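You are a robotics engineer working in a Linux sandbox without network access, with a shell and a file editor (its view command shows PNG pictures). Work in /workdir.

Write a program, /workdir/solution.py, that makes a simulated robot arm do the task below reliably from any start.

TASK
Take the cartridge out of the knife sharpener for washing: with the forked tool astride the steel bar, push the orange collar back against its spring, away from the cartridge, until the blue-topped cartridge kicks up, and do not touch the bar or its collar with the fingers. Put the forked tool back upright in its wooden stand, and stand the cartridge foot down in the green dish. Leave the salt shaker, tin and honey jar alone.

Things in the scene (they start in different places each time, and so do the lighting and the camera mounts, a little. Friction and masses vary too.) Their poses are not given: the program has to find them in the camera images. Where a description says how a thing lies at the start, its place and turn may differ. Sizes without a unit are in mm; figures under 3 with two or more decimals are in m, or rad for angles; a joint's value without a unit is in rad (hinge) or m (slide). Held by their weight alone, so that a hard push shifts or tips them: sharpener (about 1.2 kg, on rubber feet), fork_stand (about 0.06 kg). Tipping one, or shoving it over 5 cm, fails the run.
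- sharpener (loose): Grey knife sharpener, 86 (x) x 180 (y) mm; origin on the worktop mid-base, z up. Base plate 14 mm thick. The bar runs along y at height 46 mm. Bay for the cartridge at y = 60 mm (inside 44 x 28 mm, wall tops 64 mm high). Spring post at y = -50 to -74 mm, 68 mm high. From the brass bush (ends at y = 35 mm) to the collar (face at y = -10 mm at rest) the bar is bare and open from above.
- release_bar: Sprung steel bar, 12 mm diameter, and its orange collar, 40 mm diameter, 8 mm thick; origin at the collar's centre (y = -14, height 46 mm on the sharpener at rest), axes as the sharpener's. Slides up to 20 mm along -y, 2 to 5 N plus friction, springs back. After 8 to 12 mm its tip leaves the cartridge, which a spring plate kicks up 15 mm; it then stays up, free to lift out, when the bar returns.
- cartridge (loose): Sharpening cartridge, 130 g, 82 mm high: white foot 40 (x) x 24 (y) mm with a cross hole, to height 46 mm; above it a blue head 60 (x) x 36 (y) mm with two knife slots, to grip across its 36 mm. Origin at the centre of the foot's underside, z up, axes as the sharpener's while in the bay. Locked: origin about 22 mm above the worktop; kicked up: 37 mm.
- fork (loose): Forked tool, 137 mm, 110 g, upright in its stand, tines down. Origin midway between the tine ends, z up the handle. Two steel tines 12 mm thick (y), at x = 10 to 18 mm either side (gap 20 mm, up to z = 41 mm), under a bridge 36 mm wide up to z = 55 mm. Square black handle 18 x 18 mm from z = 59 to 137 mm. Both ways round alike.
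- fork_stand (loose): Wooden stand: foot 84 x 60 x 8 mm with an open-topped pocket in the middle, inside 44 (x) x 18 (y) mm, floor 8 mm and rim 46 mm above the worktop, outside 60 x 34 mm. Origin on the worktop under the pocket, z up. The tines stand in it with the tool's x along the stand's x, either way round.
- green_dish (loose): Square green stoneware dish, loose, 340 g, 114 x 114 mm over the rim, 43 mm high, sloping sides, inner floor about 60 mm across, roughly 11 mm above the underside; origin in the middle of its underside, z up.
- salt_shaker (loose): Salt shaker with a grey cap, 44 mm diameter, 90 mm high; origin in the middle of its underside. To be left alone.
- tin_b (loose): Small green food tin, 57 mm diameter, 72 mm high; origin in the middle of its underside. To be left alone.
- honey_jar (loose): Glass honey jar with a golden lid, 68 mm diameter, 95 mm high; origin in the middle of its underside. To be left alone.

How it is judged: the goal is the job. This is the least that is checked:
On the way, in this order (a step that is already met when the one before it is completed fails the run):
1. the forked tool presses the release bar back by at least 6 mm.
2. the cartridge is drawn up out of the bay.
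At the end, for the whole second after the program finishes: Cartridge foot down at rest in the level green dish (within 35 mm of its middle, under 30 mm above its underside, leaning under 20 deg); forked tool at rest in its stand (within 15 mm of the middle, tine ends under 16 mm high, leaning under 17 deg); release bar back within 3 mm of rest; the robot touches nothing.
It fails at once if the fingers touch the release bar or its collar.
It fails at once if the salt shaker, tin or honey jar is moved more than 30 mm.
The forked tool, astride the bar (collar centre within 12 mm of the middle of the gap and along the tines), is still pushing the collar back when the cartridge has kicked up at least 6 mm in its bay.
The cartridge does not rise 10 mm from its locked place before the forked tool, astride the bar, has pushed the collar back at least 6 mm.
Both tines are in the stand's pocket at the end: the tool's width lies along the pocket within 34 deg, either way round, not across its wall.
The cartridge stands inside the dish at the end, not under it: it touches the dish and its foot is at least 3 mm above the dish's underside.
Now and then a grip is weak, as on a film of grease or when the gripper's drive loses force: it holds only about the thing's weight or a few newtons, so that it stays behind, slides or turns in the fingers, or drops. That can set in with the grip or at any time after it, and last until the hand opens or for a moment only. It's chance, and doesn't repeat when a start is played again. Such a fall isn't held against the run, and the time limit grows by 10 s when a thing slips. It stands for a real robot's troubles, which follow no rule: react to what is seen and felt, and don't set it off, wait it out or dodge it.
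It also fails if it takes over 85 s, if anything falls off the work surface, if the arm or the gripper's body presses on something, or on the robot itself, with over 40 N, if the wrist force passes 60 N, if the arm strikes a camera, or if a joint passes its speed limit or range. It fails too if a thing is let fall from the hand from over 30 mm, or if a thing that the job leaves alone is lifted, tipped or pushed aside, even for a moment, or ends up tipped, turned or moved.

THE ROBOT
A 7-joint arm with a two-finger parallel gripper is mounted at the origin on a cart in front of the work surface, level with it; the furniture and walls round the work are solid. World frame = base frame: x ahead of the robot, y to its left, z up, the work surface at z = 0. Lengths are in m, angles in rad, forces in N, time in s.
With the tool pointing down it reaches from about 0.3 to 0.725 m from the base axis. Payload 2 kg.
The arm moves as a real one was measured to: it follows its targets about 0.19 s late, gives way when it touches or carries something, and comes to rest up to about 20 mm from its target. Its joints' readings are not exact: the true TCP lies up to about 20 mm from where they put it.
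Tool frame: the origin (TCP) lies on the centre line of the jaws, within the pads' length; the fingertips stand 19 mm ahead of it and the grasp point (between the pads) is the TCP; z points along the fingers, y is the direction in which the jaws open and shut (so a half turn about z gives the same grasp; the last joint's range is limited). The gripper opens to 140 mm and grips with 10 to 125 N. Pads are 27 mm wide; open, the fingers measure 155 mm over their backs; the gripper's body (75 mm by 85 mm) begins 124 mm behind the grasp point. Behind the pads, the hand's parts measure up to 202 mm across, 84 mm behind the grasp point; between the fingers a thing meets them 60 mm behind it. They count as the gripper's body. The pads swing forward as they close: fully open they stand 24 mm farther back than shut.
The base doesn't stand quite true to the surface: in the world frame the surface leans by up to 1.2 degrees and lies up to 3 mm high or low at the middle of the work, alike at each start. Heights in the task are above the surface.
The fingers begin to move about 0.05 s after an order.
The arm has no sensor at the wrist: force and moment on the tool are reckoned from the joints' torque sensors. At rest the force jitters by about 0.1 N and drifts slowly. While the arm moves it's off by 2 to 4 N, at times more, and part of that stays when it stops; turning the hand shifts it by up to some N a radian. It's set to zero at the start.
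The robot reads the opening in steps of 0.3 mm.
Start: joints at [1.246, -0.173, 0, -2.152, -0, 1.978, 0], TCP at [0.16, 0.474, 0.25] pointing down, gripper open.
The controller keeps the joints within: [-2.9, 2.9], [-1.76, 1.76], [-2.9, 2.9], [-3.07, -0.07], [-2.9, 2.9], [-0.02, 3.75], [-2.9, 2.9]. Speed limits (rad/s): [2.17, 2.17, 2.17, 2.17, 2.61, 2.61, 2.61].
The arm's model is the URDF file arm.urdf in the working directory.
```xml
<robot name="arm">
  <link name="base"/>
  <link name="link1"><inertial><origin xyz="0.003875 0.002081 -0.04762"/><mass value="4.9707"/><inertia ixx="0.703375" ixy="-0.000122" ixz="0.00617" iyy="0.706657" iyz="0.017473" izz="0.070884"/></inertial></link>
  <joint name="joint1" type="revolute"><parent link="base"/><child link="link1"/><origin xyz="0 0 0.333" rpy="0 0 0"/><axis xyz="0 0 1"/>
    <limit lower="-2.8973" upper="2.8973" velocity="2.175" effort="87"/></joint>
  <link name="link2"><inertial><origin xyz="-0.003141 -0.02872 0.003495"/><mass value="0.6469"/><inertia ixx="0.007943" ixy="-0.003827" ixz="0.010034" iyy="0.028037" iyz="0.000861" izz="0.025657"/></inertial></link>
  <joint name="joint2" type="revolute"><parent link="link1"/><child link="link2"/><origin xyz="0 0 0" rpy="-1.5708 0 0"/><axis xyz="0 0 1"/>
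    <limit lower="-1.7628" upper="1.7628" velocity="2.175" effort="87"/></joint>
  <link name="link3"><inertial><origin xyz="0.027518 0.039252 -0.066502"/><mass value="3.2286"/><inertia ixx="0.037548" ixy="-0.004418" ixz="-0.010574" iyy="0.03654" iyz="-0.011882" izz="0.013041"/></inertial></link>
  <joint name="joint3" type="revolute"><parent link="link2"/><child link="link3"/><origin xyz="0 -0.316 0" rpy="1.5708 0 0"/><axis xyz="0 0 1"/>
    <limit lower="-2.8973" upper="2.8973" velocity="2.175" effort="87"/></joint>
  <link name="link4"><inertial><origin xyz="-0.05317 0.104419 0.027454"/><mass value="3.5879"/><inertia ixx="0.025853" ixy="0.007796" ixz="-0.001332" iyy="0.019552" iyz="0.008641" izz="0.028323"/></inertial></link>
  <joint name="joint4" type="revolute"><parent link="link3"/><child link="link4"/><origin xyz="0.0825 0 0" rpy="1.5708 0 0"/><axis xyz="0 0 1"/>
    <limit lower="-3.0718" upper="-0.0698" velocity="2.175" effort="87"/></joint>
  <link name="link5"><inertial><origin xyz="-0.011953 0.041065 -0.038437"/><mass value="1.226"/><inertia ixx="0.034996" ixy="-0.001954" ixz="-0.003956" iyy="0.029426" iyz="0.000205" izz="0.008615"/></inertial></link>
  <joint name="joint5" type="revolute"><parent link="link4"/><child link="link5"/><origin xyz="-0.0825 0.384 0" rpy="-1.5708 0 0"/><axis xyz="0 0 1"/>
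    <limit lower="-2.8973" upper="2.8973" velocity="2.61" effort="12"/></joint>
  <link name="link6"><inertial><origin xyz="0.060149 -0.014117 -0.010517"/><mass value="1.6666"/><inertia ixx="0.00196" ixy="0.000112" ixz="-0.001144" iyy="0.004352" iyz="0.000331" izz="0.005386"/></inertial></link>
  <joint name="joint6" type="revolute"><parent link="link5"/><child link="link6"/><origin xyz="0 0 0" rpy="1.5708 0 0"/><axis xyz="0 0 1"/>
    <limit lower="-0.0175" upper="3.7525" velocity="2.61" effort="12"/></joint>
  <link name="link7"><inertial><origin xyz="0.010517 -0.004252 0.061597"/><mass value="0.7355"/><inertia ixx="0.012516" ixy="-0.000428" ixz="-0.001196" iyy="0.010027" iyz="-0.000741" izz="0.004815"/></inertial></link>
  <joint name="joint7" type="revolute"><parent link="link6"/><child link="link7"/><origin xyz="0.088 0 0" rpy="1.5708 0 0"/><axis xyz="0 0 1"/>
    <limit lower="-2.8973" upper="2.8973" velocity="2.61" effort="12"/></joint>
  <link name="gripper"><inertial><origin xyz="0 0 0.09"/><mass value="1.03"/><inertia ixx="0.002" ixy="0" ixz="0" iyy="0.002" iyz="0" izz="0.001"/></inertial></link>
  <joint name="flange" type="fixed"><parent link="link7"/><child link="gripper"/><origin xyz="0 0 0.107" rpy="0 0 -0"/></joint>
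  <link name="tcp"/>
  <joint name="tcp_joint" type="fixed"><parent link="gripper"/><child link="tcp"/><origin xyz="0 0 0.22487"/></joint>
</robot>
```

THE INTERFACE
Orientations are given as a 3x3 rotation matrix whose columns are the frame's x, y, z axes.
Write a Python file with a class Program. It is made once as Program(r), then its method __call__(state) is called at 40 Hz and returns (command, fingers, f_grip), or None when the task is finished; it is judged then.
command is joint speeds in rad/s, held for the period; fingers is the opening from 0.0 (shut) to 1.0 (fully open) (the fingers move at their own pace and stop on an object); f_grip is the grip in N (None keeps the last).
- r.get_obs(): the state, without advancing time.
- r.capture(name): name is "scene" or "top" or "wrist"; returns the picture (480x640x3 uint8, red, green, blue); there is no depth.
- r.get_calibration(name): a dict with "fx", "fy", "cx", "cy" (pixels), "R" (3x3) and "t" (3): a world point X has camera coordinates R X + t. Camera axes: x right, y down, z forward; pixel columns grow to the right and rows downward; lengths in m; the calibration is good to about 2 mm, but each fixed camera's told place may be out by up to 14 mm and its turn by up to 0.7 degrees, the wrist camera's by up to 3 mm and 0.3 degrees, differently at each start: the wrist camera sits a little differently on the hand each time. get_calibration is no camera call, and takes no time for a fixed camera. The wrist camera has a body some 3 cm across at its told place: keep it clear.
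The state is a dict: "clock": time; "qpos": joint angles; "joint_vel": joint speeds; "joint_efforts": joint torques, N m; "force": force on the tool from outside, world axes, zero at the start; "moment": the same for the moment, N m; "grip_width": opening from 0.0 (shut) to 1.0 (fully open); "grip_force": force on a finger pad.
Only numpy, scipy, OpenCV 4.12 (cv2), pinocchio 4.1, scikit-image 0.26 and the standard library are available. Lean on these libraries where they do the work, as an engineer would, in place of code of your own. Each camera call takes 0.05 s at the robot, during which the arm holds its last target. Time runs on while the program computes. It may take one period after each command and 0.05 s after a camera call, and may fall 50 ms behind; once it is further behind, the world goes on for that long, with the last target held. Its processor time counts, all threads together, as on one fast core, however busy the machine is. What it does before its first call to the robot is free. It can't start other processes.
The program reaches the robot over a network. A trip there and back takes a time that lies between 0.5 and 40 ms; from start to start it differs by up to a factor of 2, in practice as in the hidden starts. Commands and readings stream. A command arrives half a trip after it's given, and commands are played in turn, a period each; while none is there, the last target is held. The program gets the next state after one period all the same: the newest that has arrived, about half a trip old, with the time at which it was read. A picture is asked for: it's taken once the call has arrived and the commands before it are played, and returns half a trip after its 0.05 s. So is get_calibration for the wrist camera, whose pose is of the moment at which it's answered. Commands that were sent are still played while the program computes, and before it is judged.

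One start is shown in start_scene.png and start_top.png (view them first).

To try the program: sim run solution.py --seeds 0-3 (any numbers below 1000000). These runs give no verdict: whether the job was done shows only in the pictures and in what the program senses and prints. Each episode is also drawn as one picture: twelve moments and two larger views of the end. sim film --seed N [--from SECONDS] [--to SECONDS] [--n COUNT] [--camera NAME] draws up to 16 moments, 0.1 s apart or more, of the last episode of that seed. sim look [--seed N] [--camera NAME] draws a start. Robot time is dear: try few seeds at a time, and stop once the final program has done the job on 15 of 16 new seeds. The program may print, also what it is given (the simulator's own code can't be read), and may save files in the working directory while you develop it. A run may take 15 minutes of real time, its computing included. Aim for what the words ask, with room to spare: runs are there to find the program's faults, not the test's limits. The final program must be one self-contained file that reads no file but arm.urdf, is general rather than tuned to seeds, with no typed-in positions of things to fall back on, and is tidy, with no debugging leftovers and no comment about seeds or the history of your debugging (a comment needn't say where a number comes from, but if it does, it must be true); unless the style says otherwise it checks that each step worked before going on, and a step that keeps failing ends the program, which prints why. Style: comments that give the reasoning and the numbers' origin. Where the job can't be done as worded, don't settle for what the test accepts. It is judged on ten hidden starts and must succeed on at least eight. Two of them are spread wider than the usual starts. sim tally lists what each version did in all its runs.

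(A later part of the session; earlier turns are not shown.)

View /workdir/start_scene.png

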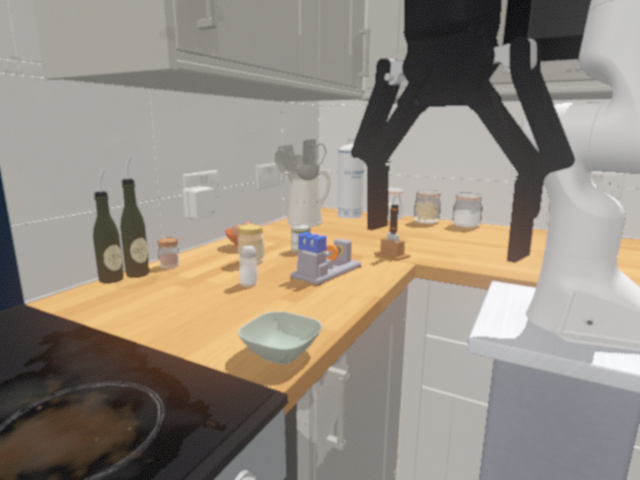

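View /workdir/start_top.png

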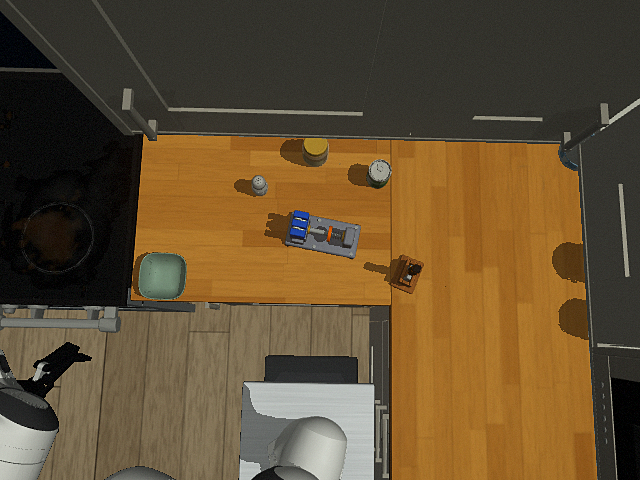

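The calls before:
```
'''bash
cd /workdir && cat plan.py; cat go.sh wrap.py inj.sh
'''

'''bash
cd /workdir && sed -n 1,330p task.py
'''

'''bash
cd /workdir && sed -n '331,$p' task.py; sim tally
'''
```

```text


# --------------------------------------------------------------------------------------
# Planning a grasp on a thing that has fallen
# --------------------------------------------------------------------------------------

# The wall cabinets ahead and to the right, and their two handles, as boxes (low, high corner),
# measured in the two fixed cameras' pictures.
CABINETS = np.array([[(0.615, -1.0, 0.42), (1.0, 0.32, 1.5)], [(-1.0, -1.0, 0.42), (1.0, -0.485, 1.5)],
                     [(0.575, 0.255, 0.47), (1.0, 0.29, 1.5)], [(0.575, -0.45, 0.47), (1.0, -0.42, 1.5)]])
DOWN = turn(x=np.pi)
STROKE = 0.14                  # the gripper's full opening


def grasp_on(thing, slant, quarter=0):
    """Tool pose in the thing's frame: from its top end, slanted towards the camera's side."""
    return shift(z=thing.grip_height) @ turn(z=quarter * np.pi / 2) @ turn(y=-slant) @ DOWN


class Terrain:
    """Height map of the worktop with the things on it, to keep hand and arm clear of."""

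    CELL, ORIGIN = 2.5 * MM, np.array([0.0, -0.8])

    def __init__(self, level, things, dish, clutter):
        self.level = level
        top = np.zeros((640, 400), np.float32)
        for x, y in self.cells(clutter):
            top[y, x] = 0.1                                    # the tallest jar is 95 mm
        top = cv2.dilate(top, np.ones((17, 17)))               # their places are rough
        for half, z in [(57, 43), (50, 34), (44, 24), (36, 14)]:
            cv2.fillConvexPoly(top, self.footprint(bowl(None, [(half, 0)], 3.6), dish), z * MM)
        for parts, T in things:
            for part in parts:
                patch = cv2.fillConvexPoly(np.zeros_like(top), self.footprint(part, T), part.high[2])
                top = np.maximum(top, patch)
        self.close, self.wide = cv2.dilate(top, np.ones((3, 3))), cv2.dilate(top, np.ones((31, 31)))

    def cells(self, points):
        return np.clip((points[:, :2] - self.ORIGIN) / self.CELL + 0.5, 0, (399, 639)).astype(np.int32)

    def footprint(self, part, T):
        return cv2.convexHull(self.cells(apply(T, part.points)))

    def heights(self, points, wide=False):
        """Height of what is under each point or, if wide, within 37 mm of it."""
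        x, y = self.cells(points).T
        return (self.wide if wide else self.close)[y, x]

    def room(self, points, wide=False):
        return points[:, 2] - self.level - self.heights(points, wide)

    def margin(self, arm, q):
        """Least distance of the arm, fingers aside, from the cabinets, the things and its base."""
        centres, radii = arm.balls(q)
        nearest = np.clip(centres[:, None], CABINETS[:, 0], CABINETS[:, 1])
        to_cabinets = np.linalg.norm(centres[:, None] - nearest, axis=2).min(1)
        to_base = np.hypot(*centres[:-4, :2].T) - 0.1
        to_wall = 0.8 - centres[:, 0]                          # bottles and a jug stand there
        room = np.minimum.reduce([to_cabinets, to_wall, self.room(centres, wide=True)])
        return min((room - radii).min(), (to_base - radii[:-4]).min())

    def admits(self, arm, q):
        # Joint 6 under 1 rad would fold the hand towards the forearm.
        return q[5] > 1.0 and self.margin(arm, q) > 0

    def admits_swing(self, arm, q0, q1):
        return all(self.admits(arm, q0 + u * (q1 - q0)) for u in np.linspace(0.15, 1, 7))


@cache
def finger_points(opening):
    """Points on and in the pads and links, in the tool frame."""
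    lattice = np.mgrid[0:4, 0:2, 0:8].reshape(3, -1).T / (3, 1, 7)
    return np.vstack([p.low + lattice * (p.high - p.low) for p in gripper(opening)[:-1]])


def descent(arm, terrain, hand, start):
    """Joint angles at carrying height over hand, if the arm can go there and straight down."""
    q = arm.solve(hand)
    if q is None:
        return None
    for z in np.linspace(hand[2, 3], max(hand[2, 3], terrain.level + 0.23), 6):
        T = shift(z=z - hand[2, 3]) @ hand
        below, q = q, arm.ik(T, q, 5)
        if np.abs(q - below).max() > 0.3 or gap(arm.fk(q), T)[0] > MM or not terrain.admits(arm, q):
            return None
    return q if terrain.admits_swing(arm, start, q) else None


def grasps(terrain, thing, pose, slants):
    """Tool poses that pinch the thing with the fingers clear of all else, and their openings."""
    spot = apply(pose, [0, 0, thing.grip_height])
    for slant, quarter in itertools.product(slants, range(4)):
        hand = pose @ grasp_on(thing, slant, quarter)
        if hand[2, 2] > -np.cos(58 * DEG) or abs(hand[2, 1]) > np.sin(35 * DEG):
            continue
        width = thing.widths[1 - quarter % 2]
        opening = (width + 16 * MM) / STROKE
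        points = apply(hand, np.r_[finger_points(opening), finger_points(width / STROKE)])
        # The hand is raised until it is clear; the pads must still reach past the thing's axis.
        rise = max(0.0, 2.5 * MM - terrain.room(points).min())
        if points[:, 2].min() + rise < spot[2] - 4 * MM:
            yield shift(z=rise) @ hand, opening


def plan_move(arm, terrain, thing, pose, goals, slants):
    """The least slanted grasp with which the thing can be taken from pose to one of goals.

    Returns (tool pose, opening, joint angles over it, goal), or None.
    """
    options = []
    for i, (hand, opening) in enumerate(grasps(terrain, thing, pose, slants)):
        for goal in goals:
            there = goal @ inv(pose) @ hand
            if there[2, 2] < -np.cos(66 * DEG):
                # Other things being equal, the camera goes on the robot's side of the hand.
                cost = sum(lean_of(T @ DOWN) ** 2 + 0.08 * yaw_of(T) ** 2 for T in (hand, there))
                options.append((cost, i, hand, opening, there, goal))
    over = {}
    for _, i, hand, opening, there, goal in sorted(options, key=lambda option: option[0]):
        if i not in over:
            over[i] = descent(arm, terrain, hand, arm.q_ref)
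        if over[i] is not None and descent(arm, terrain, there, over[i]) is not None:
            return hand, opening, over[i], goal
    return None


def plan_rescue(arm, terrain, thing, pose, goals):
    """A move that stands the thing at one of goals or, failing that, lays it down handier.

    A lying thing is stood up by gripping it at about 45 degrees from its top end, which the arm
    can only do if that end points roughly sideways and nothing stands next to it.
    """
    slants = np.array([12, 24, 35, 45, 55, 65]) * DEG
    plan = plan_move(arm, terrain, thing, pose, goals, slants)
    if plan is not None:
        return plan
    across = np.outer([90, 75, 105, 60, 120, 45], [1, -1]).ravel() * DEG
    if not any(descent(arm, terrain, hand, arm.q_ref) is not None
               for hand, _ in grasps(terrain, thing, pose, across)):
        return None
    corners = np.vstack([p.points for p in thing.parts])
    body = np.mgrid[-4:5, -4:5, -1:15].reshape(3, -1).T * (10 * MM)
    body = body[(np.abs(body - corners.mean(0)) < np.ptp(corners, axis=0) / 2 + 20 * MM).all(1)]
    roll = max(np.arange(4) * np.pi / 2, key=lambda a: (pose @ turn(z=-a))[2, 1])   # same side up
    # The places tried stay 0.1 m from the worktop's front edge and clear of the hob.
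    places = sorted(itertools.product((0.45, 0.51), np.arange(-0.42, 0.37, 0.06)),
                    key=lambda place: np.linalg.norm(place - pose[:2, 3]))
    for place, heading in itertools.product(places, np.array([100, -100, 130, -130]) * DEG):
        flat = turn(z=heading + np.pi / 2) @ turn(x=np.pi / 2) @ turn(z=roll)
        lying = apply(flat, corners)
        flat = shift(*(place - lying[:, :2].mean(0)), terrain.level - lying[:, 2].min()) @ flat
        free = not terrain.heights(apply(flat, body)).any()
        if free and plan_move(arm, terrain, thing, flat, goals, slants) is not None:
            plan = plan_move(arm, terrain, thing, pose, [flat], across)
            if plan is not None:
                return plan
    return None
#!/bin/bash
cd /workdir
cat head.py vis.py find.py arm.py plan.py task.py > solution.py
cat solution.py wrap.py $2 > dev.py
sim run dev.py --seeds $1 > o.txt
python3 - <<'P'
import re,os
for blk in re.split(r'(?m)^(?=seed \d+:)',open('o.txt').read()):
    m=re.match(r'seed (\d+):.*?(d/run_\d+.pkl)',blk,re.S)
    if m and os.path.exists(m[2]): os.rename(m[2],f'd/s{m[1]}.pkl')
P
grep -v d/run_ o.txt

import pickle as _pk, time as _tm
from scipy.spatial.transform import Rotation
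_P=Program; _fit=fit; _FITS=[]
def fit(view,parts,start,sigma,prior=None,screens=(),*a,**k):
    r=_fit(view,parts,start,sigma,prior,screens,*a,**k); _FITS.append((view,parts,start,r,screens)); return r
def _pp(parts): return [(p.colour,p.points) for p in parts]
class Program(_P):
    def __init__(s,r):
        super().__init__(r); s.log=[]; s.views=[]; s.fn='d/run_%d.pkl'%(_tm.time()*1e6); print(s.fn); _FITS.clear()
    def say(s,*a):
        def f(x):
            if isinstance(x,np.ndarray) and x.shape==(4,4): return str(np.round(x[:3,3]*1000,1))+str(np.round(Rotation.from_matrix(x[:3,:3]).as_euler('ZYX',degrees=True),1))
            if isinstance(x,(float,np.floating,np.ndarray)): return str(np.round(x,2))
            return str(x)
        with np.printoptions(suppress=True): print('%.1f'%s.state['clock'],*map(f,a))
    def locate(s,view,name,*a,**k):
        was=s.pose[name];T=super().locate(view,name,*a,**k);s.say(name,T,'d',inv(was)@T,_FITS[-1][3][1]);return T
    def look_at_held(s,*a,**k):
        was=s.held;mk=s.marks;v,m=yield from super().look_at_held(*a,**k)
        o,w,_=edge_offsets(v,*mk,np.full(len(mk[0]),s.thing.marker),3) if len(mk[0]) else (np.zeros(1),np.zeros(1),0)
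        _FITS.append((v,s.thing.parts,v.hand@was,(v.hand@s.held,0),v.screens))
        s.say('   held',inv(was)@s.held,len(o),np.mean((abs(o)<1.3)&(w>.3)),np.percentile(abs(o),80),m,s.state['grip_force']);return v,m
    def grasp_for(s,*a):
        t=_tm.process_time();g=super().grasp_for(*a);s.say('slant',lean_of(g@DOWN)/DEG,_tm.process_time()-t);return g
    def swing(s,q1,bend=0.):
        te=s.terrain();s.say('swing margin',min(te.margin(s.arm,q) for q in arc(s.arm.q_ref,q1,bend,ease(20)))*1000,'z',s.arm.ref[2,3],s.arm.fk(q1)[2,3]);yield from super().swing(q1,bend)
    def reach(s,*a,**k):
        ok=yield from super().reach(*a,**k)
        if not ok: s.say('   stopped',s.hand[:3,3]*1000-a[0][:3,3]*1000,s.forces[-1]-s.forces[0])
        return ok
    def has_kicked(s,v):
        r=super().has_kicked(v);T,sh=_fit(v,COLLAR,s.pose['sharpener']@shift(y=-.014),[1,6,1,.5,.5,.5],None,[*v.screens,(FORK.parts,v.hand@s.held)]);s.say('kick',r,[(round((inv(s.pose['sharpener'])@f[3][0])[2,3]*1000),round(float(f[3][1]),2)) for f in _FITS[-2:]],'collar',(inv(s.pose['sharpener'])@T)[1,3]*1000);return r
    def look(s,*a,**k):
        v=yield from super().look(*a,**k)
        s.views.append((v,s.state,v.hand)); return v
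    def __call__(s,st):
        try: out=super().__call__(st)
        except Exception:
            import traceback; traceback.print_exc(); out=None
        if out is not None: s.log.append((st,s.arm.past[0].copy(),s.arm.target.copy(),out,s.arm.load.copy()))
        if out is None or (st['clock']>83.5 and not hasattr(s,'dumped')):
            s.dumped=1
            vs=[v for v,_,_ in s.views]
            for f in _FITS:
                if not any(f[0] is v for v in vs): vs.append(f[0])
            meta={id(v):(a,b) for v,a,b in s.views}
            _pk.dump(dict(log=s.log,views=[(v.image,dict(fx=v.focal[0],fy=v.focal[1],cx=v.centre[0],cy=v.centre[1]),v.pose,*meta.get(id(v),(None,None))) for v in vs],
              fits=[([i for i,v in enumerate(vs) if v is f[0]][0],_pp(f[1]),f[2],f[3],[(_pp(p),T) for p,T in f[4]]) for f in _FITS]),open(s.fn,'wb'))
        return out
#!/bin/bash
# seed, INJ tuple
cd /workdir
cat head.py vis.py find.py arm.py plan.py task.py > solution.py
(cat solution.py wrap.py; echo "INJ=$2"; cat inj.py) > inj_$1.py
sim run inj_$1.py --seeds $1 > o$1.txt
f=$(grep -o 'd/run_[0-9]*.pkl' o$1.txt); mv $f d/s$1.pkl; rm inj_$1.py
grep -v d/run_ o$1.txt | awk 'NR<3 || /INJECT|Stopped|s: / {p=(NR>2); print; next} p' | grep -v 'held .* 1.0 0.[0-9]* False'; rm o$1.txt
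```

```text


# --------------------------------------------------------------------------------------
# The job
# --------------------------------------------------------------------------------------

GRIP_FORCE = 70.0
BUMP = 15.0                    # N; well over the force reading's errors in a free move
# The fork's place on the sharpener: the tines go in 12 mm short of the collar (y = -10, tines
# 12 thick), and reach 20 mm past the bar's axis, which is 12 mm over the base plate.
ASTRIDE_Y, ASTRIDE_Z, PLATE_Z = 8 * MM, 26 * MM, 14 * MM
TOUCH_Y = -4 * MM              # where the tines meet the collar
# How far a fit may stray (mm, degrees) from the top camera's pose, and from a wrist camera's.
FIRST_LOOK, NEXT_LOOK = np.array([[30, 30, 15, 2, 2, 5], [5, 5, 5, 1.5, 1.5, 3]])
SHAPES = {"sharpener": SHARPENER, "stand": STAND, "dish": DISH}


def ease(n):
    """n steps from 0 to 1 with no jump in speed or acceleration."""
    u = np.arange(1, n + 1) / n
    return u ** 3 * (10 - 15 * u + 6 * u * u)


def arc(q0, q1, bend, shares):
    u = shares[:, None]
    return q0 + u * (q1 - q0) + 4 * u * (1 - u) * bend


class Program:
    """Steps are generators that yield once for each period."""

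    def __init__(self, r):
        self.r, self.arm = r, Arm()
        self.opening, self.grip_force = 0.5, GRIP_FORCE
        self.forces = deque(maxlen=10)
        self.pose, self.seen = {}, set()       # of sharpener, stand, dish; those seen from close by
        self.where = {"fork": "stand", "cartridge": "locked"}
        self.thing = self.held = None          # what is in the hand, and its pose in the tool frame
        self.width = 0.0                       # its width between the pads
        self.marks = None                      # where its edges were in the last picture
        self.slipped = False                   # it has moved there, or was picked up anyhow
        self.last_place = None                 # where it was last known to be
        self.steps = self.run()

    def __call__(self, state):
        self.state, self.q = state, np.array(state["qpos"])
        self.forces.append(np.array(state["force"]))
        if self.arm.target is None:
            self.arm.hold(self.q)
        if self.thing is not None and not self.empty:
            self.last_place = apply(self.hand @ self.held, [0, 0, 0.05])
        try:
            next(self.steps)
        except StopIteration:
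            return None
        except Failure as why:
            print(f"Stopped: {why}.")
            return None
        return self.arm.command(self.q, state["joint_vel"]), self.opening, self.grip_force

    def run(self):
        self.lens, top = self.r.get_calibration("wrist"), self.r.get_calibration("top")
        self.mount, self.mount_known = inv(self.hand) @ camera_pose(self.lens), False
        *poses, self.clutter = survey(View(self.r.capture("top"), top, camera_pose(top)))
        self.pose = dict(zip(("sharpener", "stand", "dish"), poses))
        setbacks = Counter()
        while (step := self.next_step()) is not None:
            try:
                yield from step()
            except Setback as why:
                self.report(f"{step.__name__}: {why}")
                setbacks[step.__name__] += 1
                if setbacks[step.__name__] > 3:
                    raise Failure(f"{step.__name__} keeps failing") from why
        print("Done: the fork is in its stand and the cartridge stands in the dish.")

    def report(self, news):
        print(f"{self.state['clock']:.1f} s: {news}.")

    def next_step(self):
        fork, cartridge = self.where["fork"], self.where["cartridge"]
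        if "lost" in (fork, cartridge):
            return self.rescue
        if fork == "hand":
            return self.release_catch if cartridge == "locked" and not self.slipped else self.stow_fork
        return {"locked": self.take_fork, "bay": self.take_cartridge,
                "hand": self.place_cartridge, "dish": None}[cartridge]

    # ---- Moving ----

    @property
    def hand(self):
        return self.arm.fk(self.q)

    def settle(self, tolerance=np.inf, longest=0.6):
        """Wait until the arm is still, with a point ahead of the fingers within tolerance."""
        for i in range(round(longest / DT)):
            off = apply(self.hand, [0, 0, 0.08]) - apply(self.arm.ref, [0, 0, 0.08])
            if (i >= DELAY and np.linalg.norm(off) < tolerance
                    and np.abs(self.state["joint_vel"]).max() < 0.02):
                return
            yield

    def follow(self, path, limit, until=None):
        """Play joint references; stops and returns False once the force has changed by limit N."""
        before = np.mean(list(self.forces)[-4:], axis=0)
        most = 0.75 * SPEED_LIMIT * DT
        for q in path:
            self.arm.q_ref = self.arm.q_ref + np.clip(q - self.arm.q_ref, -most, most)
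            yield
            felt = np.linalg.norm(np.mean(list(self.forces)[-2:], axis=0) - before)
            if felt > limit or (until is not None and until()):
                self.arm.hold(self.q)
                return False
        return True

    def reach(self, goal, speed, limit, until=None):
        """Straight move at this mean speed, which ends early on contact (see follow)."""
        start = self.arm.ref
        distance, angle = gap(start, goal)
        end = self.arm.ik(goal, self.arm.q_ref, 20)
        # The square root holds the acceleration to 0.65 m/s^2, which the arm follows closely.
        seconds = max(0.35, distance / speed, 3 * np.sqrt(distance), angle / 0.6,
                      np.abs(end - self.arm.q_ref).max() / 0.6)
        # A move that feels its way goes on feeling until the arm has caught up.
        shares = np.r_[ease(round(seconds / DT)), np.ones(DELAY if limit < BUMP else 0)]
        path = (self.arm.ik(between(start, goal, u), self.arm.q_ref, 3) for u in shares)
        return (yield from self.follow(path, limit, until))

    def move(self, goal, speed=0.25):
        """Straight move that should touch nothing."""
        start = self.arm.ref
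        if not (yield from self.reach(goal, speed, BUMP)):
            yield from self.back_off(start)

    def back_off(self, towards):
        share = min(1.0, 20 * MM / (gap(self.hand, towards)[0] + 1e-6))
        yield from self.reach(between(self.hand, towards, share), 0.05, 3 * BUMP)
        raise Setback("the arm met something on its way")

    def swing(self, q1, bend=0.0):
        """Free move in joint space; bend is its departure from the straight way at half time."""
        start, q0 = self.arm.ref, self.arm.q_ref
        distance, _ = gap(start, self.arm.fk(q1))
        # 1.875 is the peak over the mean speed of ease; a held thing is carried more gently.
        pace, speed = (0.55, 0.4) if self.thing is None else (0.45, 0.25)
        seconds = max(0.5, distance / speed, 3 * np.sqrt(min(distance, 0.25)),
                      1.875 * (np.abs(q1 - q0) / SPEED_LIMIT).max() / pace)
        if not (yield from self.follow(arc(q0, q1, bend, ease(round(seconds / DT))), BUMP)):
            yield from self.back_off(start)

    def rise(self, height):
        """Go straight up until the tool point is at least this high over the worktop."""
        more = self.level + height - self.arm.ref[2, 3]
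        if more > 5 * MM:
            yield from self.move(shift(z=more) @ self.arm.ref)

    def travel(self, goal):
        """Go up, then across to over goal (or to goal, if that is high enough)."""
        start, terrain = self.arm.ref, self.terrain()
        distance, angle = gap(shift(z=(goal - start)[2, 3]) @ start, goal)
        if distance < 15 * MM and angle < 10 * DEG:
            return
        straight = distance < 0.65 and angle < 50 * DEG and bool(self.seen)
        height = 0.19                          # the fingertips clear the fork in its stand
        if self.thing is not None:
            # A fall is the less harmful the lower it is, so things go only 22 mm over what is near
            # the way. Off the straight way, that may be anything up to the raised cartridge.
            corners = np.vstack([p.low + (CORNERS > 0) * (p.high - p.low) for p in self.thing.parts[:2]])
            way = np.vstack(np.linspace(*(apply(T @ self.held, corners) for T in (start, goal)), 25))
            hanging = max(T[2, 3] - lowest(self.thing, T @ self.held) for T in (start, goal))
            height = (terrain.heights(way, wide=True).max() if straight else 0.12) + 22 * MM + hanging
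        over = shift(z=max(0.0, self.level + height - goal[2, 3])) @ goal
        yield from self.rise(height)
        q0, q1 = self.arm.q_ref, self.arm.solve(over)
        if q1 is None:
            raise Failure("a place is out of the arm's reach")
        # The way is bent towards the robot as far as it takes to get round the cabinets' handles.
        halfway = (q0 + q1) / 2
        middle = between(self.arm.ref, over, 0.5) if straight else self.arm.fk(halfway)
        enough = min(8 * MM, terrain.margin(self.arm, q0), terrain.margin(self.arm, q1)) - 2 * MM
        ways = []
        for back in np.array([0, 20, 40, 60, 90]) * MM:
            bend = self.arm.ik(shift(x=-back) @ middle, halfway, 20) - halfway
            ways.append((min(terrain.margin(self.arm, q) for q in arc(q0, q1, bend, ease(20))), bend))
            if ways[-1][0] > enough:
                break
        yield from self.swing(q1, max(ways, key=lambda way: way[0])[1])

    def carrying(self, T):
        """The tool pose that puts the held thing at T."""
        return T @ inv(self.held)

    def room_for(self, terrain, hand):
        """Margin of the arm, up to 10 mm, with the tool at hand and 0.12 m higher; -1 if it
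        cannot get there or has the elbow at its limit."""
        qs = [self.arm.solve(shift(z=z) @ hand) for z in (0, 0.12)]
        if any(q is None or q[3] < Q_LOW[3] + 0.03 for q in qs):
            return -1.0
        return min(10 * MM, *(terrain.margin(self.arm, q) for q in qs))

    def grasp_for(self, thing, *stops):
        """A grasp with which the thing can be at one of the poses of each stop.

        Slanting the hand brings the wrist out from under the cabinets. But it turns errors in the
        distance from the camera into sideways ones, so no more slant is used than helps.
        """
        terrain, best, most = self.terrain(), None, -np.inf
        for slant in np.arange(8, 30, 3) * DEG:
            grasp = grasp_on(thing, slant)
            room = min(max(self.room_for(terrain, T @ grasp) for T in stop) for stop in stops)
            if room > most + MM:
                best, most = grasp, room
            if most > 9 * MM:
                break
        return best

    def handiest(self, goals):
        """Of equally good poses for the held thing, one that is roomy and near in joint space."""
        terrain, costs = self.terrain(), []
        for goal in goals:
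            q = self.arm.solve(self.carrying(goal))
            costs.append(np.inf if q is None else np.abs(q - self.arm.q_ref).sum()
                         - 200 * self.room_for(terrain, self.carrying(goal)))
        if min(costs) == np.inf:
            raise Failure(f"the {self.thing.name} cannot be put down the way it is held")
        return goals[int(np.argmin(costs))]

    # ---- Looking ----

    @property
    def level(self):
        """Height of the worktop as the joint readings have it."""
        return np.mean([self.pose[name][2, 3] for name in self.seen] or [0.0])

    def terrain(self):
        sharpener = SHARPENER + COLLAR
        if self.where["cartridge"] in ("locked", "bay"):
            sharpener = sharpener + moved(HEAD, LOCKED if self.where["cartridge"] == "locked" else KICKED)
        stand = LOADED_STAND if self.where["fork"] == "stand" else STAND
        return Terrain(self.level, [(sharpener, self.pose["sharpener"]), (stand, self.pose["stand"])],
                       self.pose["dish"], self.clutter)

    def look(self):
        """A wrist picture. view.hand is the tool's pose in it, view.screens what blocks it."""
        yield from self.settle()
        before, opening = self.q, self.state["grip_width"]
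        image = self.r.capture("wrist")
        yield
        hand = self.arm.fk((before + self.q) / 2)      # readings from either side of the picture
        view = View(image, self.lens, hand @ self.mount)
        if not self.mount_known:
            # The camera sits up to 3 mm off its told place; the pads show by how much.
            T, share = fit(view, pads(opening), hand, [2, 2, 2, 0.2, 0.2, 0.2], reaches=(8, 5, 3, 2))
            if share > 0.3:
                self.mount, self.mount_known = inv(T) @ view.pose, True
                view.pose = hand @ self.mount
        view.hand, view.screens = hand, [(gripper(opening), hand)]
        return view

    def locate(self, view, name, parts=None, screens=()):
        """Measure the sharpener, the stand or the dish anew."""
        parts, rough = parts or SHAPES[name], self.pose[name]
        screens = [*view.screens, *screens]
        if self.thing is not None:
            screens.append((self.thing.parts, view.hand @ self.held))
        # The dish's outline says little about its tilt, so it is given the sharpener's.
        trust = [1, 1, 1, 0.25, 0.25, 1] if name == "dish" else np.ones(6)
        if name == "dish" and name not in self.seen:
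            tilt = np.cross(rough[:3, 2], self.pose["sharpener"][:3, 2])
            rough = shift(*rough[:3, 3]) @ turn(*tilt) @ turn(z=yaw_of(rough))
        T, share = None, 0.0
        if name in self.seen:
            T, share = fit(view, parts, rough, trust * NEXT_LOOK, None, screens)
        if share < 0.7:
            # 60 pixels are some 70 mm: more than the top camera's and the joints' errors together.
            guesses = [rough @ turn(z=a * DEG) for a in ((0, -10, 10) if name in self.seen else (0,))]
            guess, _ = best_of(view, parts, guesses, 60, screens)
            other = fit(view, parts, guess, trust * FIRST_LOOK, rough, screens, (8, 6, 4, 2.5, 2))
            T, share = other if other[1] > share else (T, share)
        if share < 0.45:
            raise Setback(f"the {name} is not to be seen")
        if not self.seen:
            # The first close look shows the top camera's error, which the other things share.
            error = shift(*(T - rough)[:3, 3])
            self.pose = {key: error @ pose for key, pose in self.pose.items()}
            self.clutter = apply(error, self.clutter)
        self.pose[name] = T
        self.seen.add(name)
        return T

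    # ---- Holding ----

    @property
    def empty(self):
        return self.state["grip_width"] * STROKE < self.width - 6 * MM

    @property
    def weak(self):
        return self.state["grip_force"] < 0.4 * self.grip_force

    def set_fingers(self, opening):
        """Open or shut the fingers and wait until they have stopped."""
        self.opening, widths = opening, []
        while len(widths) < 11 or (abs(widths[-1] - widths[-5]) > 0.003 and len(widths) < 60):
            yield
            widths.append(self.state["grip_width"])

    def pinch(self, thing, pose):
        """Shut the fingers on the thing at pose, and check that it is between them."""
        yield from self.settle(1.2 * MM, 0.4)
        opening = self.opening
        yield from self.set_fingers(0.0)
        held = inv(self.hand) @ pose
        # The pads square the thing up and centre it between them.
        jaw = int(np.argmax(np.abs(held[1, :2])))
        spot = apply(held, [0, 0, thing.grip_height]) * (1, 0, 1)
        twist = np.cross(held[:3, jaw], [0, np.sign(held[1, jaw]), 0])
        held = turn(*twist) @ held
        held = shift(*(spot - apply(held, [0, 0, thing.grip_height]))) @ held
        width = self.state["grip_width"] * STROKE
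        if abs(width - thing.widths[jaw]) > 5 * MM or self.weak:
            yield from self.set_fingers(opening)
            raise Setback(f"no firm grip on the {thing.name}")
        self.thing, self.held, self.width, self.slipped = thing, held, width, False
        self.where[thing.name] = "hand"
        view = yield from self.look()
        self.marks = landmarks(view, thing, view.hand @ held, view.screens)

    def let_go(self, where, clearance=30 * MM):
```

```text
        """Open slowly at first, so that a thing that settles leans on a pad and gains no speed."""
        self.where[self.thing.name], self.thing = where, None
        for more in np.arange(0, min(clearance, 14 * MM), 25 * MM * DT):
            self.opening = (self.width + more) / STROKE
            yield
        yield from self.set_fingers((self.width + clearance) / STROKE)

    def feel_held(self):
        """Fingers that have shut further than the thing is wide have lost it."""
        if self.empty:
            name, self.thing = self.thing.name, None
            self.where[name] = "lost"
            raise Setback(f"the {name} has left the fingers")

    def look_at_held(self, doubt=None):
        """A picture, and whether the held thing has moved since the last; self.held follows it.

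        With doubt (mm, degrees) its pose is refined by up to about that much even if it has not.
        """
        self.feel_held()
        view = yield from self.look()
        self.feel_held()
        thing, was = self.thing, view.hand @ self.held
        T, has_moved = was, False
        if not landmarks_stay(view, thing, *self.marks):
            T = find_in_hand(view, thing, was, view.hand, view.screens)
            self.marks = landmarks(view, thing, T, view.screens)
            if len(self.marks[0]) < 8:
                raise Setback(f"the {thing.name} is not to be made out in the hand")
            distance, angle = gap(T, was)
            has_moved = distance > 3 * MM or angle > 2.5 * DEG
            if has_moved:
                self.report(f"the {thing.name} has slipped by {distance / MM:.0f} mm")
        elif doubt is not None:
            T, _ = fit(view, thing.parts, was, pinched(self.held, *doubt), None, view.screens, (5, 3, 2, 2))
        self.held = inv(view.hand) @ T
        return view, has_moved

    def try_lift(self, lift):
        """Lift the held thing a little along its axis; returns whether it came along."""
        start = self.arm.ref
        yield from self.reach(self.carrying(start @ self.held @ shift(z=lift)), 0.06, 15, lambda: self.weak)
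        _, has_moved = yield from self.look_at_held()
        return not (has_moved or self.weak)

    def set_down(self, goal, speed=0.013):
        """Lower the held thing towards goal until it stands on something (4 N)."""
        yield from self.reach(self.carrying(goal), speed, 4)

    # ---- The fork ----

    def fork_in_stand(self, view):
        """Measure the stand and the fork in it. A fork that is not there is lost."""
        stand = self.locate(view, "stand", STAND, [(FORK.parts, self.pose["stand"] @ POCKET)])
        screens = [*view.screens, (STAND, stand)]
        # It has 3 to 4 mm of play, and so can lean up to 9 degrees across the pocket.
        guess, _ = best_of(view, FORK.parts, [stand @ POCKET @ turn(x=a * DEG) for a in (0, -4, 4, -8, 8)],
                           2, screens)
        fork, share = fit(view, FORK.parts, guess, [2, 2, 0.3, 3, 1, 2], None, screens)
        if share < 0.55 or agreement(view, FORK.parts, fork, screens, "band") < 0.4:
            self.where["fork"], self.last_place = "lost", stand[:3, 3]
            raise Setback("the fork is not standing in its pocket")
        return fork

    def take_fork(self):
        self.opening = 0.5
        astride = self.pose["sharpener"] @ shift(0, TOUCH_Y, ASTRIDE_Z)
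        self.pose["stand"] = self.facing(self.pose["stand"])
        grasp = self.grasp_for(FORK, [self.pose["stand"] @ POCKET], [self.facing(astride)])
        if "stand" not in self.seen:
            yield from self.travel(self.pose["stand"] @ shift(z=0.12) @ grasp)
            self.locate((yield from self.look()), "stand", LOADED_STAND)
        # The fingertips wait 12 mm over the handle's top.
        over = self.pose["stand"] @ POCKET @ shift(z=68 * MM) @ grasp
        yield from self.travel(over)
        yield from self.move(over)
        fork = self.fork_in_stand((yield from self.look()))
        yield from self.move(fork @ grasp, 0.1)
        yield from self.pinch(FORK, fork)
        # The tines stay in the pocket and the handle between the pads for the first 25 mm.
        if not (yield from self.try_lift(25 * MM)):
            yield from self.set_down(fork @ shift(z=-MM))
            yield from self.let_go("stand")
            raise Setback("the grip on the fork does not hold")
        yield from self.move(self.carrying(fork @ shift(z=57 * MM)))
        # Against the wood the tines' ends show clearly, as they will not against the sharpener.
        _, has_moved = yield from self.look_at_held((1.5, 0.5))
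        self.slipped = has_moved or self.weak

    @staticmethod
    def facing(T):
        """T or T turned half round, whichever has its x axis pointing away from the robot."""
        return T if T[0, 0] > 0 else T @ turn(z=np.pi)

    def fork_at(self, y, z):
        return self.carrying(self.facing(self.pose["sharpener"] @ shift(0, y, z)))

    def release_catch(self):
        """Put the fork astride the bar, push the collar back until the cartridge kicks up, lift out."""
        yield from self.travel(self.fork_at(ASTRIDE_Y, 0.13))
        # Measure from high up, and again with the tines' ends 12 mm over the bar.
        for z in (None, 64 * MM):
            if z is not None:
                yield from self.travel(self.fork_at(ASTRIDE_Y + 3 * MM, z))
                yield from self.move(self.fork_at(ASTRIDE_Y + 3 * MM, z))
            view, self.slipped = yield from self.look_at_held()
            sharpener = self.locate(view, "sharpener", LOADED_SHARPENER)
            if self.slipped and (inv(sharpener) @ self.hand @ self.held)[2, 3] > 45 * MM:
                raise Setback("the fork has slipped, and goes back for a new grip")
        if not self.slipped:
            yield from self.move(self.fork_at(ASTRIDE_Y, 58 * MM))
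            yield from self.settle(0.8 * MM)
            if not (yield from self.reach(self.fork_at(ASTRIDE_Y, ASTRIDE_Z), 0.035, 6)):
                yield from self.move(self.fork_at(ASTRIDE_Y, 70 * MM))
                raise Setback("the tines do not pass the bar")
            view, self.slipped = yield from self.look_at_held()
            if (inv(sharpener) @ self.hand @ self.held)[2, 3] > 45 * MM:
                raise Setback("a tine has stopped on the bar and the handle has slid")
        for _ in range(4):
            if self.slipped or self.weak:
                yield from self.regrip_astride()
            if self.where["cartridge"] == "locked":
                yield from self.push_collar()
            if self.where["cartridge"] != "locked" and not (self.slipped or self.weak):
                # The handle is still between the pads after this lift, should the fork stay behind.
                self.slipped = not (yield from self.try_lift(18 * MM))
                if not self.slipped:
                    break
        if self.where["cartridge"] == "locked":
            raise Setback("the cartridge does not kick up")

    def push_collar(self):
        """The catch lets go after 8 to 12 mm and the bar ends at 20; the arm gives about 3."""
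        for travel in np.array([18, 21, 23]) * MM:
            # The spring takes up to 5 N; the sharpener would slide at about 12.
            free = yield from self.reach(self.fork_at(TOUCH_Y - travel, ASTRIDE_Z), 0.022, 9.5,
                                         lambda: self.weak)
            yield from self.settle(1.5 * MM, 0.3)
            view, self.slipped = yield from self.look_at_held()
            if self.has_kicked(view):
                self.where["cartridge"] = "bay"
            if self.where["cartridge"] == "bay" or self.slipped or not free:
                break
        here = inv(self.pose["sharpener"]) @ self.arm.ref @ self.held
        back = self.pose["sharpener"][:3, 1] * (ASTRIDE_Y - here[1, 3])
        yield from self.move(shift(*back) @ self.arm.ref, 0.05)

    def has_kicked(self, view):
        """Whether the blue head has risen. From this close both heights read about 3 mm low."""
        sharpener = self.pose["sharpener"]
        screens = [*view.screens, (FORK.parts, view.hand @ self.held)]
        sharpener, _ = fit(view, SHARPENER, sharpener, [3, 3, 0.5, 0.3, 0.3, 1], None, screens)
        head, share = max((fit(view, HEAD, sharpener @ at, [1.5, 1.5, 8, 1.5, 1.5, 2], None, screens)
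                           for at in (LOCKED, KICKED)), key=lambda result: result[1])
        return share > 0.5 and (inv(sharpener) @ head)[2, 3] > (LOCKED + KICKED)[2, 3] / 2 - 2 * MM

    def regrip_astride(self):
        """Stand the fork on the base plate, astride the bar, and take hold of it afresh."""
        self.report("gripping the fork afresh on the sharpener")
        grasp = grasp_on(FORK, lean_of(inv(self.pose["sharpener"]) @ self.arm.ref @ DOWN))
        here = inv(self.pose["sharpener"]) @ self.arm.ref @ self.held
        yield from self.set_down(shift(z=PLATE_Z - 2 * MM - here[2, 3]) @ self.arm.ref @ self.held)
        here = inv(self.pose["sharpener"]) @ self.hand @ self.held
        fork = self.facing(self.pose["sharpener"] @ shift(np.clip(here[0, 3], -3 * MM, 3 * MM), here[1, 3], PLATE_Z))
        # The pads open only 5 mm each, so that the fork cannot topple out from between them.
        yield from self.let_go("lost", 10 * MM)
        yield from self.move(fork @ grasp, 0.05)
        yield from self.pinch(FORK, fork)
        yield from self.look_at_held((2, 0.3))
        yield from self.move(self.fork_at(ASTRIDE_Y, ASTRIDE_Z), 0.05)

    def stow_fork(self):
        self.feel_held()
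        way = inv(self.pose["stand"]) @ self.handiest([self.pose["stand"] @ turn(z=a) for a in (0, np.pi)])

        def at(z):
            return self.pose["stand"] @ way @ shift(z=z)

        yield from self.travel(self.carrying(at(0.1)))
        # A fork that has slid on the way hangs lower, so look before going down to the rim (46).
        for z in (None, 60 * MM):
            if z is not None:
                yield from self.move(self.carrying(at(z)))
            view, _ = yield from self.look_at_held((1, 0.3) if z is None else None)
            self.locate(view, "stand")
        yield from self.move(self.carrying(at(53 * MM)))
        yield from self.settle(0.8 * MM)
        # The stand weighs 0.6 N, so the descent stops at the first thing felt.
        yield from self.reach(self.carrying(at(14 * MM)), 0.035, 5)
        if (inv(at(0)) @ self.hand @ self.held)[2, 3] < 20 * MM:
            yield from self.set_down(at(6 * MM))
        yield from self.look_at_held()
        tip = (inv(at(0)) @ self.hand @ self.held)[:3, 3]
        if tip[2] > 24 * MM or np.abs(tip[:2]).max() > 10 * MM:
            yield from self.move(shift(z=65 * MM - tip[2]) @ self.arm.ref, 0.1)
            raise Setback("the tines have not gone into the pocket")
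        yield from self.let_go("stand", 40 * MM)
        yield from self.move(shift(z=75 * MM) @ self.arm.ref)
        self.fork_in_stand((yield from self.look()))

    # ---- The cartridge ----

    def take_cartridge(self):
        self.opening = 0.5

        def bay():
            return self.facing(self.pose["sharpener"] @ KICKED)

        grasp = self.grasp_for(CARTRIDGE, [bay()], [T for T in self.dish_places() if T[0, 0] > 0])
        # The fingertips wait 15 mm over the head's top.
        yield from self.travel(bay() @ shift(z=52 * MM) @ grasp)
        yield from self.move(bay() @ shift(z=52 * MM) @ grasp)
        view = yield from self.look()
        # The collar is left out: the bar cannot return while the raised cartridge is in its way.
        self.locate(view, "sharpener", SHARPENER, [(HEAD, bay())])
        cartridge, share = fit(view, HEAD, bay(), [2, 2, 3, 2, 2, 2], None, view.screens)
        if share < 0.6:
            self.where["cartridge"], self.last_place = "lost", bay()[:3, 3]
            raise Setback("the cartridge is not standing in its bay")
        # The bar's tip presses it askew; it is gripped and drawn square to the bay.
        head = apply(cartridge, [0, 0, CARTRIDGE.grip_height])
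        cartridge = shift(*(head - apply(bay(), [0, 0, CARTRIDGE.grip_height]))) @ bay()
        yield from self.move(cartridge @ grasp, 0.1)
        yield from self.pinch(CARTRIDGE, cartridge)
        # After 15 mm the bar shoots back under its foot, so the grip is checked before that.
        if not (yield from self.try_lift(10 * MM)):
            yield from self.set_down(cartridge)
            yield from self.let_go("bay")
            raise Setback("the grip on the cartridge does not hold")
        yield from self.move(self.carrying(cartridge @ shift(z=50 * MM)), 0.06)
        yield from self.look_at_held()

    def dish_places(self):
        """The floor curves up towards the sides. Square to them the foot sits on both its ends;
        askew it rocks on two corners, and its 24 mm leave it little before it topples."""
        return [self.pose["dish"] @ turn(z=a) @ DISH_FLOOR for a in np.arange(4) * np.pi / 2]

    def place_cartridge(self):
        self.feel_held()
        way = inv(self.pose["dish"]) @ self.handiest(self.dish_places())

        def at(z):
            return self.pose["dish"] @ way @ shift(z=z)

        yield from self.travel(self.carrying(at(75 * MM)))
        # Measure from high up, and again with the foot just over the floor.
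        for z in (None, 14 * MM):
            if z is not None:
                yield from self.travel(self.carrying(at(z)))
                yield from self.move(self.carrying(at(z)))
            view, _ = yield from self.look_at_held()
            self.locate(view, "dish")
        yield from self.move(self.carrying(at(10 * MM)))
        yield from self.settle(1.0 * MM, 0.4)
        yield from self.set_down(at(-7 * MM))
        self.feel_held()
        yield from self.let_go("dish")
        yield from self.move(shift(z=65 * MM) @ self.arm.ref)
        view = yield from self.look()
        cartridge, share = fit(view, HEAD, at(0), [5, 5, 3, 4, 4, 5], None, view.screens, (8, 6, 4, 2, 2))
        if share < 0.6 or not self.stands_in_dish(cartridge):
            self.where["cartridge"], self.last_place = "lost", at(0)[:3, 3]
            raise Setback("the cartridge is not standing in the dish")

    def stands_in_dish(self, cartridge):
        T = inv(self.pose["dish"]) @ cartridge
        return np.hypot(*T[:2, 3]) < 22 * MM and abs(T[2, 3] - DISH_FLOOR[2, 3]) < 10 * MM and lean_of(T) < 12 * DEG

    # ---- A thing that has got away ----

    def search(self, thing):
        """Look round the place where the thing was last known to be."""
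        self.opening = 0.5
        yield from self.rise(0.21)
        for dx, dy in [(0, 0), (0.06, 0.1), (0.06, -0.1)]:
            x, y = np.clip(self.last_place[:2] + (dx, dy), (0.42, -0.34), (0.54, 0.36))
            yield from self.travel(shift(x, y, self.level + 0.22) @ turn(y=-15 * DEG) @ DOWN)
            view = yield from self.look()
            screens = view.screens + [(SHAPES[name], self.pose[name]) for name in ("sharpener", "stand")]
            pose = find_fallen(view, thing, self.level, screens)
            if pose is not None:
                # What it lies next to must be known as well as the thing itself.
                for name, T in self.pose.items():
                    if np.linalg.norm((T - pose)[:2, 3]) < 0.2:
                        with suppress(Setback):
                            self.locate(view, name, None, [(thing.parts, pose)])
                return pose
        raise Failure(f"the {thing.name} is nowhere to be seen")

    def rescue(self):
        thing = FORK if self.where["fork"] == "lost" else CARTRIDGE
        pose = yield from self.search(thing)
        self.last_place = apply(pose, [0, 0, 0.05])
        home = self.pose["stand"] @ POCKET if thing is FORK else self.pose["sharpener"] @ KICKED
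        if np.linalg.norm((pose - home)[:3, 3]) < 8 * MM and lean_of(inv(home) @ pose) < 10 * DEG:
            self.where[thing.name] = "stand" if thing is FORK else "bay"
            return
        if thing is CARTRIDGE and self.stands_in_dish(pose):
            self.where["cartridge"] = "dish"
            return
        goals = [home, home @ turn(z=np.pi)] if thing is FORK else self.dish_places()
        terrain = self.terrain()
        if abs(lowest(thing, pose) - self.level) < 8 * MM:
            terrain.level = lowest(thing, pose)        # the best measure of the worktop just there
        plan = plan_rescue(self.arm, terrain, thing, pose, goals)
        if plan is None:
            raise Failure(f"there is no safe way to pick the {thing.name} up from where it lies")
        hand, self.opening, over, goal = plan
        yield from self.swing(over)
        yield from self.move(shift(z=45 * MM) @ hand)
        view = yield from self.look()
        screens = view.screens + [(SHAPES[name], self.pose[name]) for name in ("sharpener", "stand")]
        guess, _ = slide(view, thing.parts, pose, 16, screens)
        closer, share = fit(view, thing.parts, guess, [6, 6, 6, 3, 3, 3], pose, screens)
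        if share < 0.5 or gap(closer, pose)[1] > 12 * DEG:
            raise Setback(f"from close by the {thing.name} is not as it seemed")
        hand, pose = closer @ inv(pose) @ hand, closer
        yield from self.move(shift(z=15 * MM) @ hand)
        yield from self.settle(1.0 * MM, 0.4)
        if not (yield from self.reach(hand, 0.02, 5)):
            yield from self.move(shift(z=2 * MM) @ self.arm.ref)
        yield from self.pinch(thing, pose)
        self.slipped = True
        yield from self.move(shift(z=40 * MM) @ self.arm.ref, 0.06)
        if lean_of(goal) < 45 * DEG:
            yield from self.look_at_held((4, 3))
        self.feel_held()
        if lean_of(goal) > 45 * DEG:
            yield from self.travel(self.carrying(goal))
            yield from self.move(self.carrying(shift(z=15 * MM) @ goal))
            yield from self.settle()
            yield from self.set_down(shift(z=-8 * MM) @ goal)
            yield from self.let_go("lost", 16 * MM)
versions 1-6: 42 runs
version 7, dev.py: 2 runs, on seeds 7-8; peak wrist force 6 N, highest fall 0 mm, largest shift of a thing to be left alone 0 mm
version 8, dev.py: 1 runs, on seeds 7; peak wrist force 5 N, highest fall 0 mm, largest shift of a thing to be left alone 0 mm
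version 9, dev.py: 4 runs, on seeds 9-12; peak wrist force 8 N, highest fall 0 mm, largest shift of a thing to be left alone 0 mm
version 10, inj_13.py: 1 runs, on seeds 13; peak wrist force 4 N, highest fall 100 mm, largest shift of a thing to be left alone 0 mm
version 11, inj_14.py: 1 runs, on seeds 14; peak wrist force 14 N, highest fall 76 mm, largest shift of a thing to be left alone 0 mm
version 12, dev.py: 1 runs, on seeds 12; peak wrist force 6 N, highest fall 0 mm, largest shift of a thing to be left alone 0 mm
version 13, inj_13.py: 1 runs, on seeds 13; peak wrist force 3 N, highest fall 100 mm, largest shift of a thing to be left alone 0 mm
version 14, inj_14.py: 1 runs, on seeds 14; peak wrist force 5 N, highest fall 949 mm, largest shift of a thing to be left alone 0 mm
version 15, inj_15.py: 1 runs, on seeds 15; peak wrist force 5 N, highest fall 1 mm, largest shift of a thing to be left alone 0 mm
version 16, inj_16.py: 1 runs, on seeds 16; peak wrist force 27 N, highest fall 0 mm, largest shift of a thing to be left alone 0 mm
version 17, inj_13.py: 1 runs, on seeds 13; peak wrist force 7 N, highest fall 88 mm, largest shift of a thing to be left alone 0 mm
version 18, inj_16.py: 1 runs, on seeds 16; peak wrist force 4 N, highest fall 18 mm, largest shift of a thing to be left alone 0 mm
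The program as it stands hasn't run.
```

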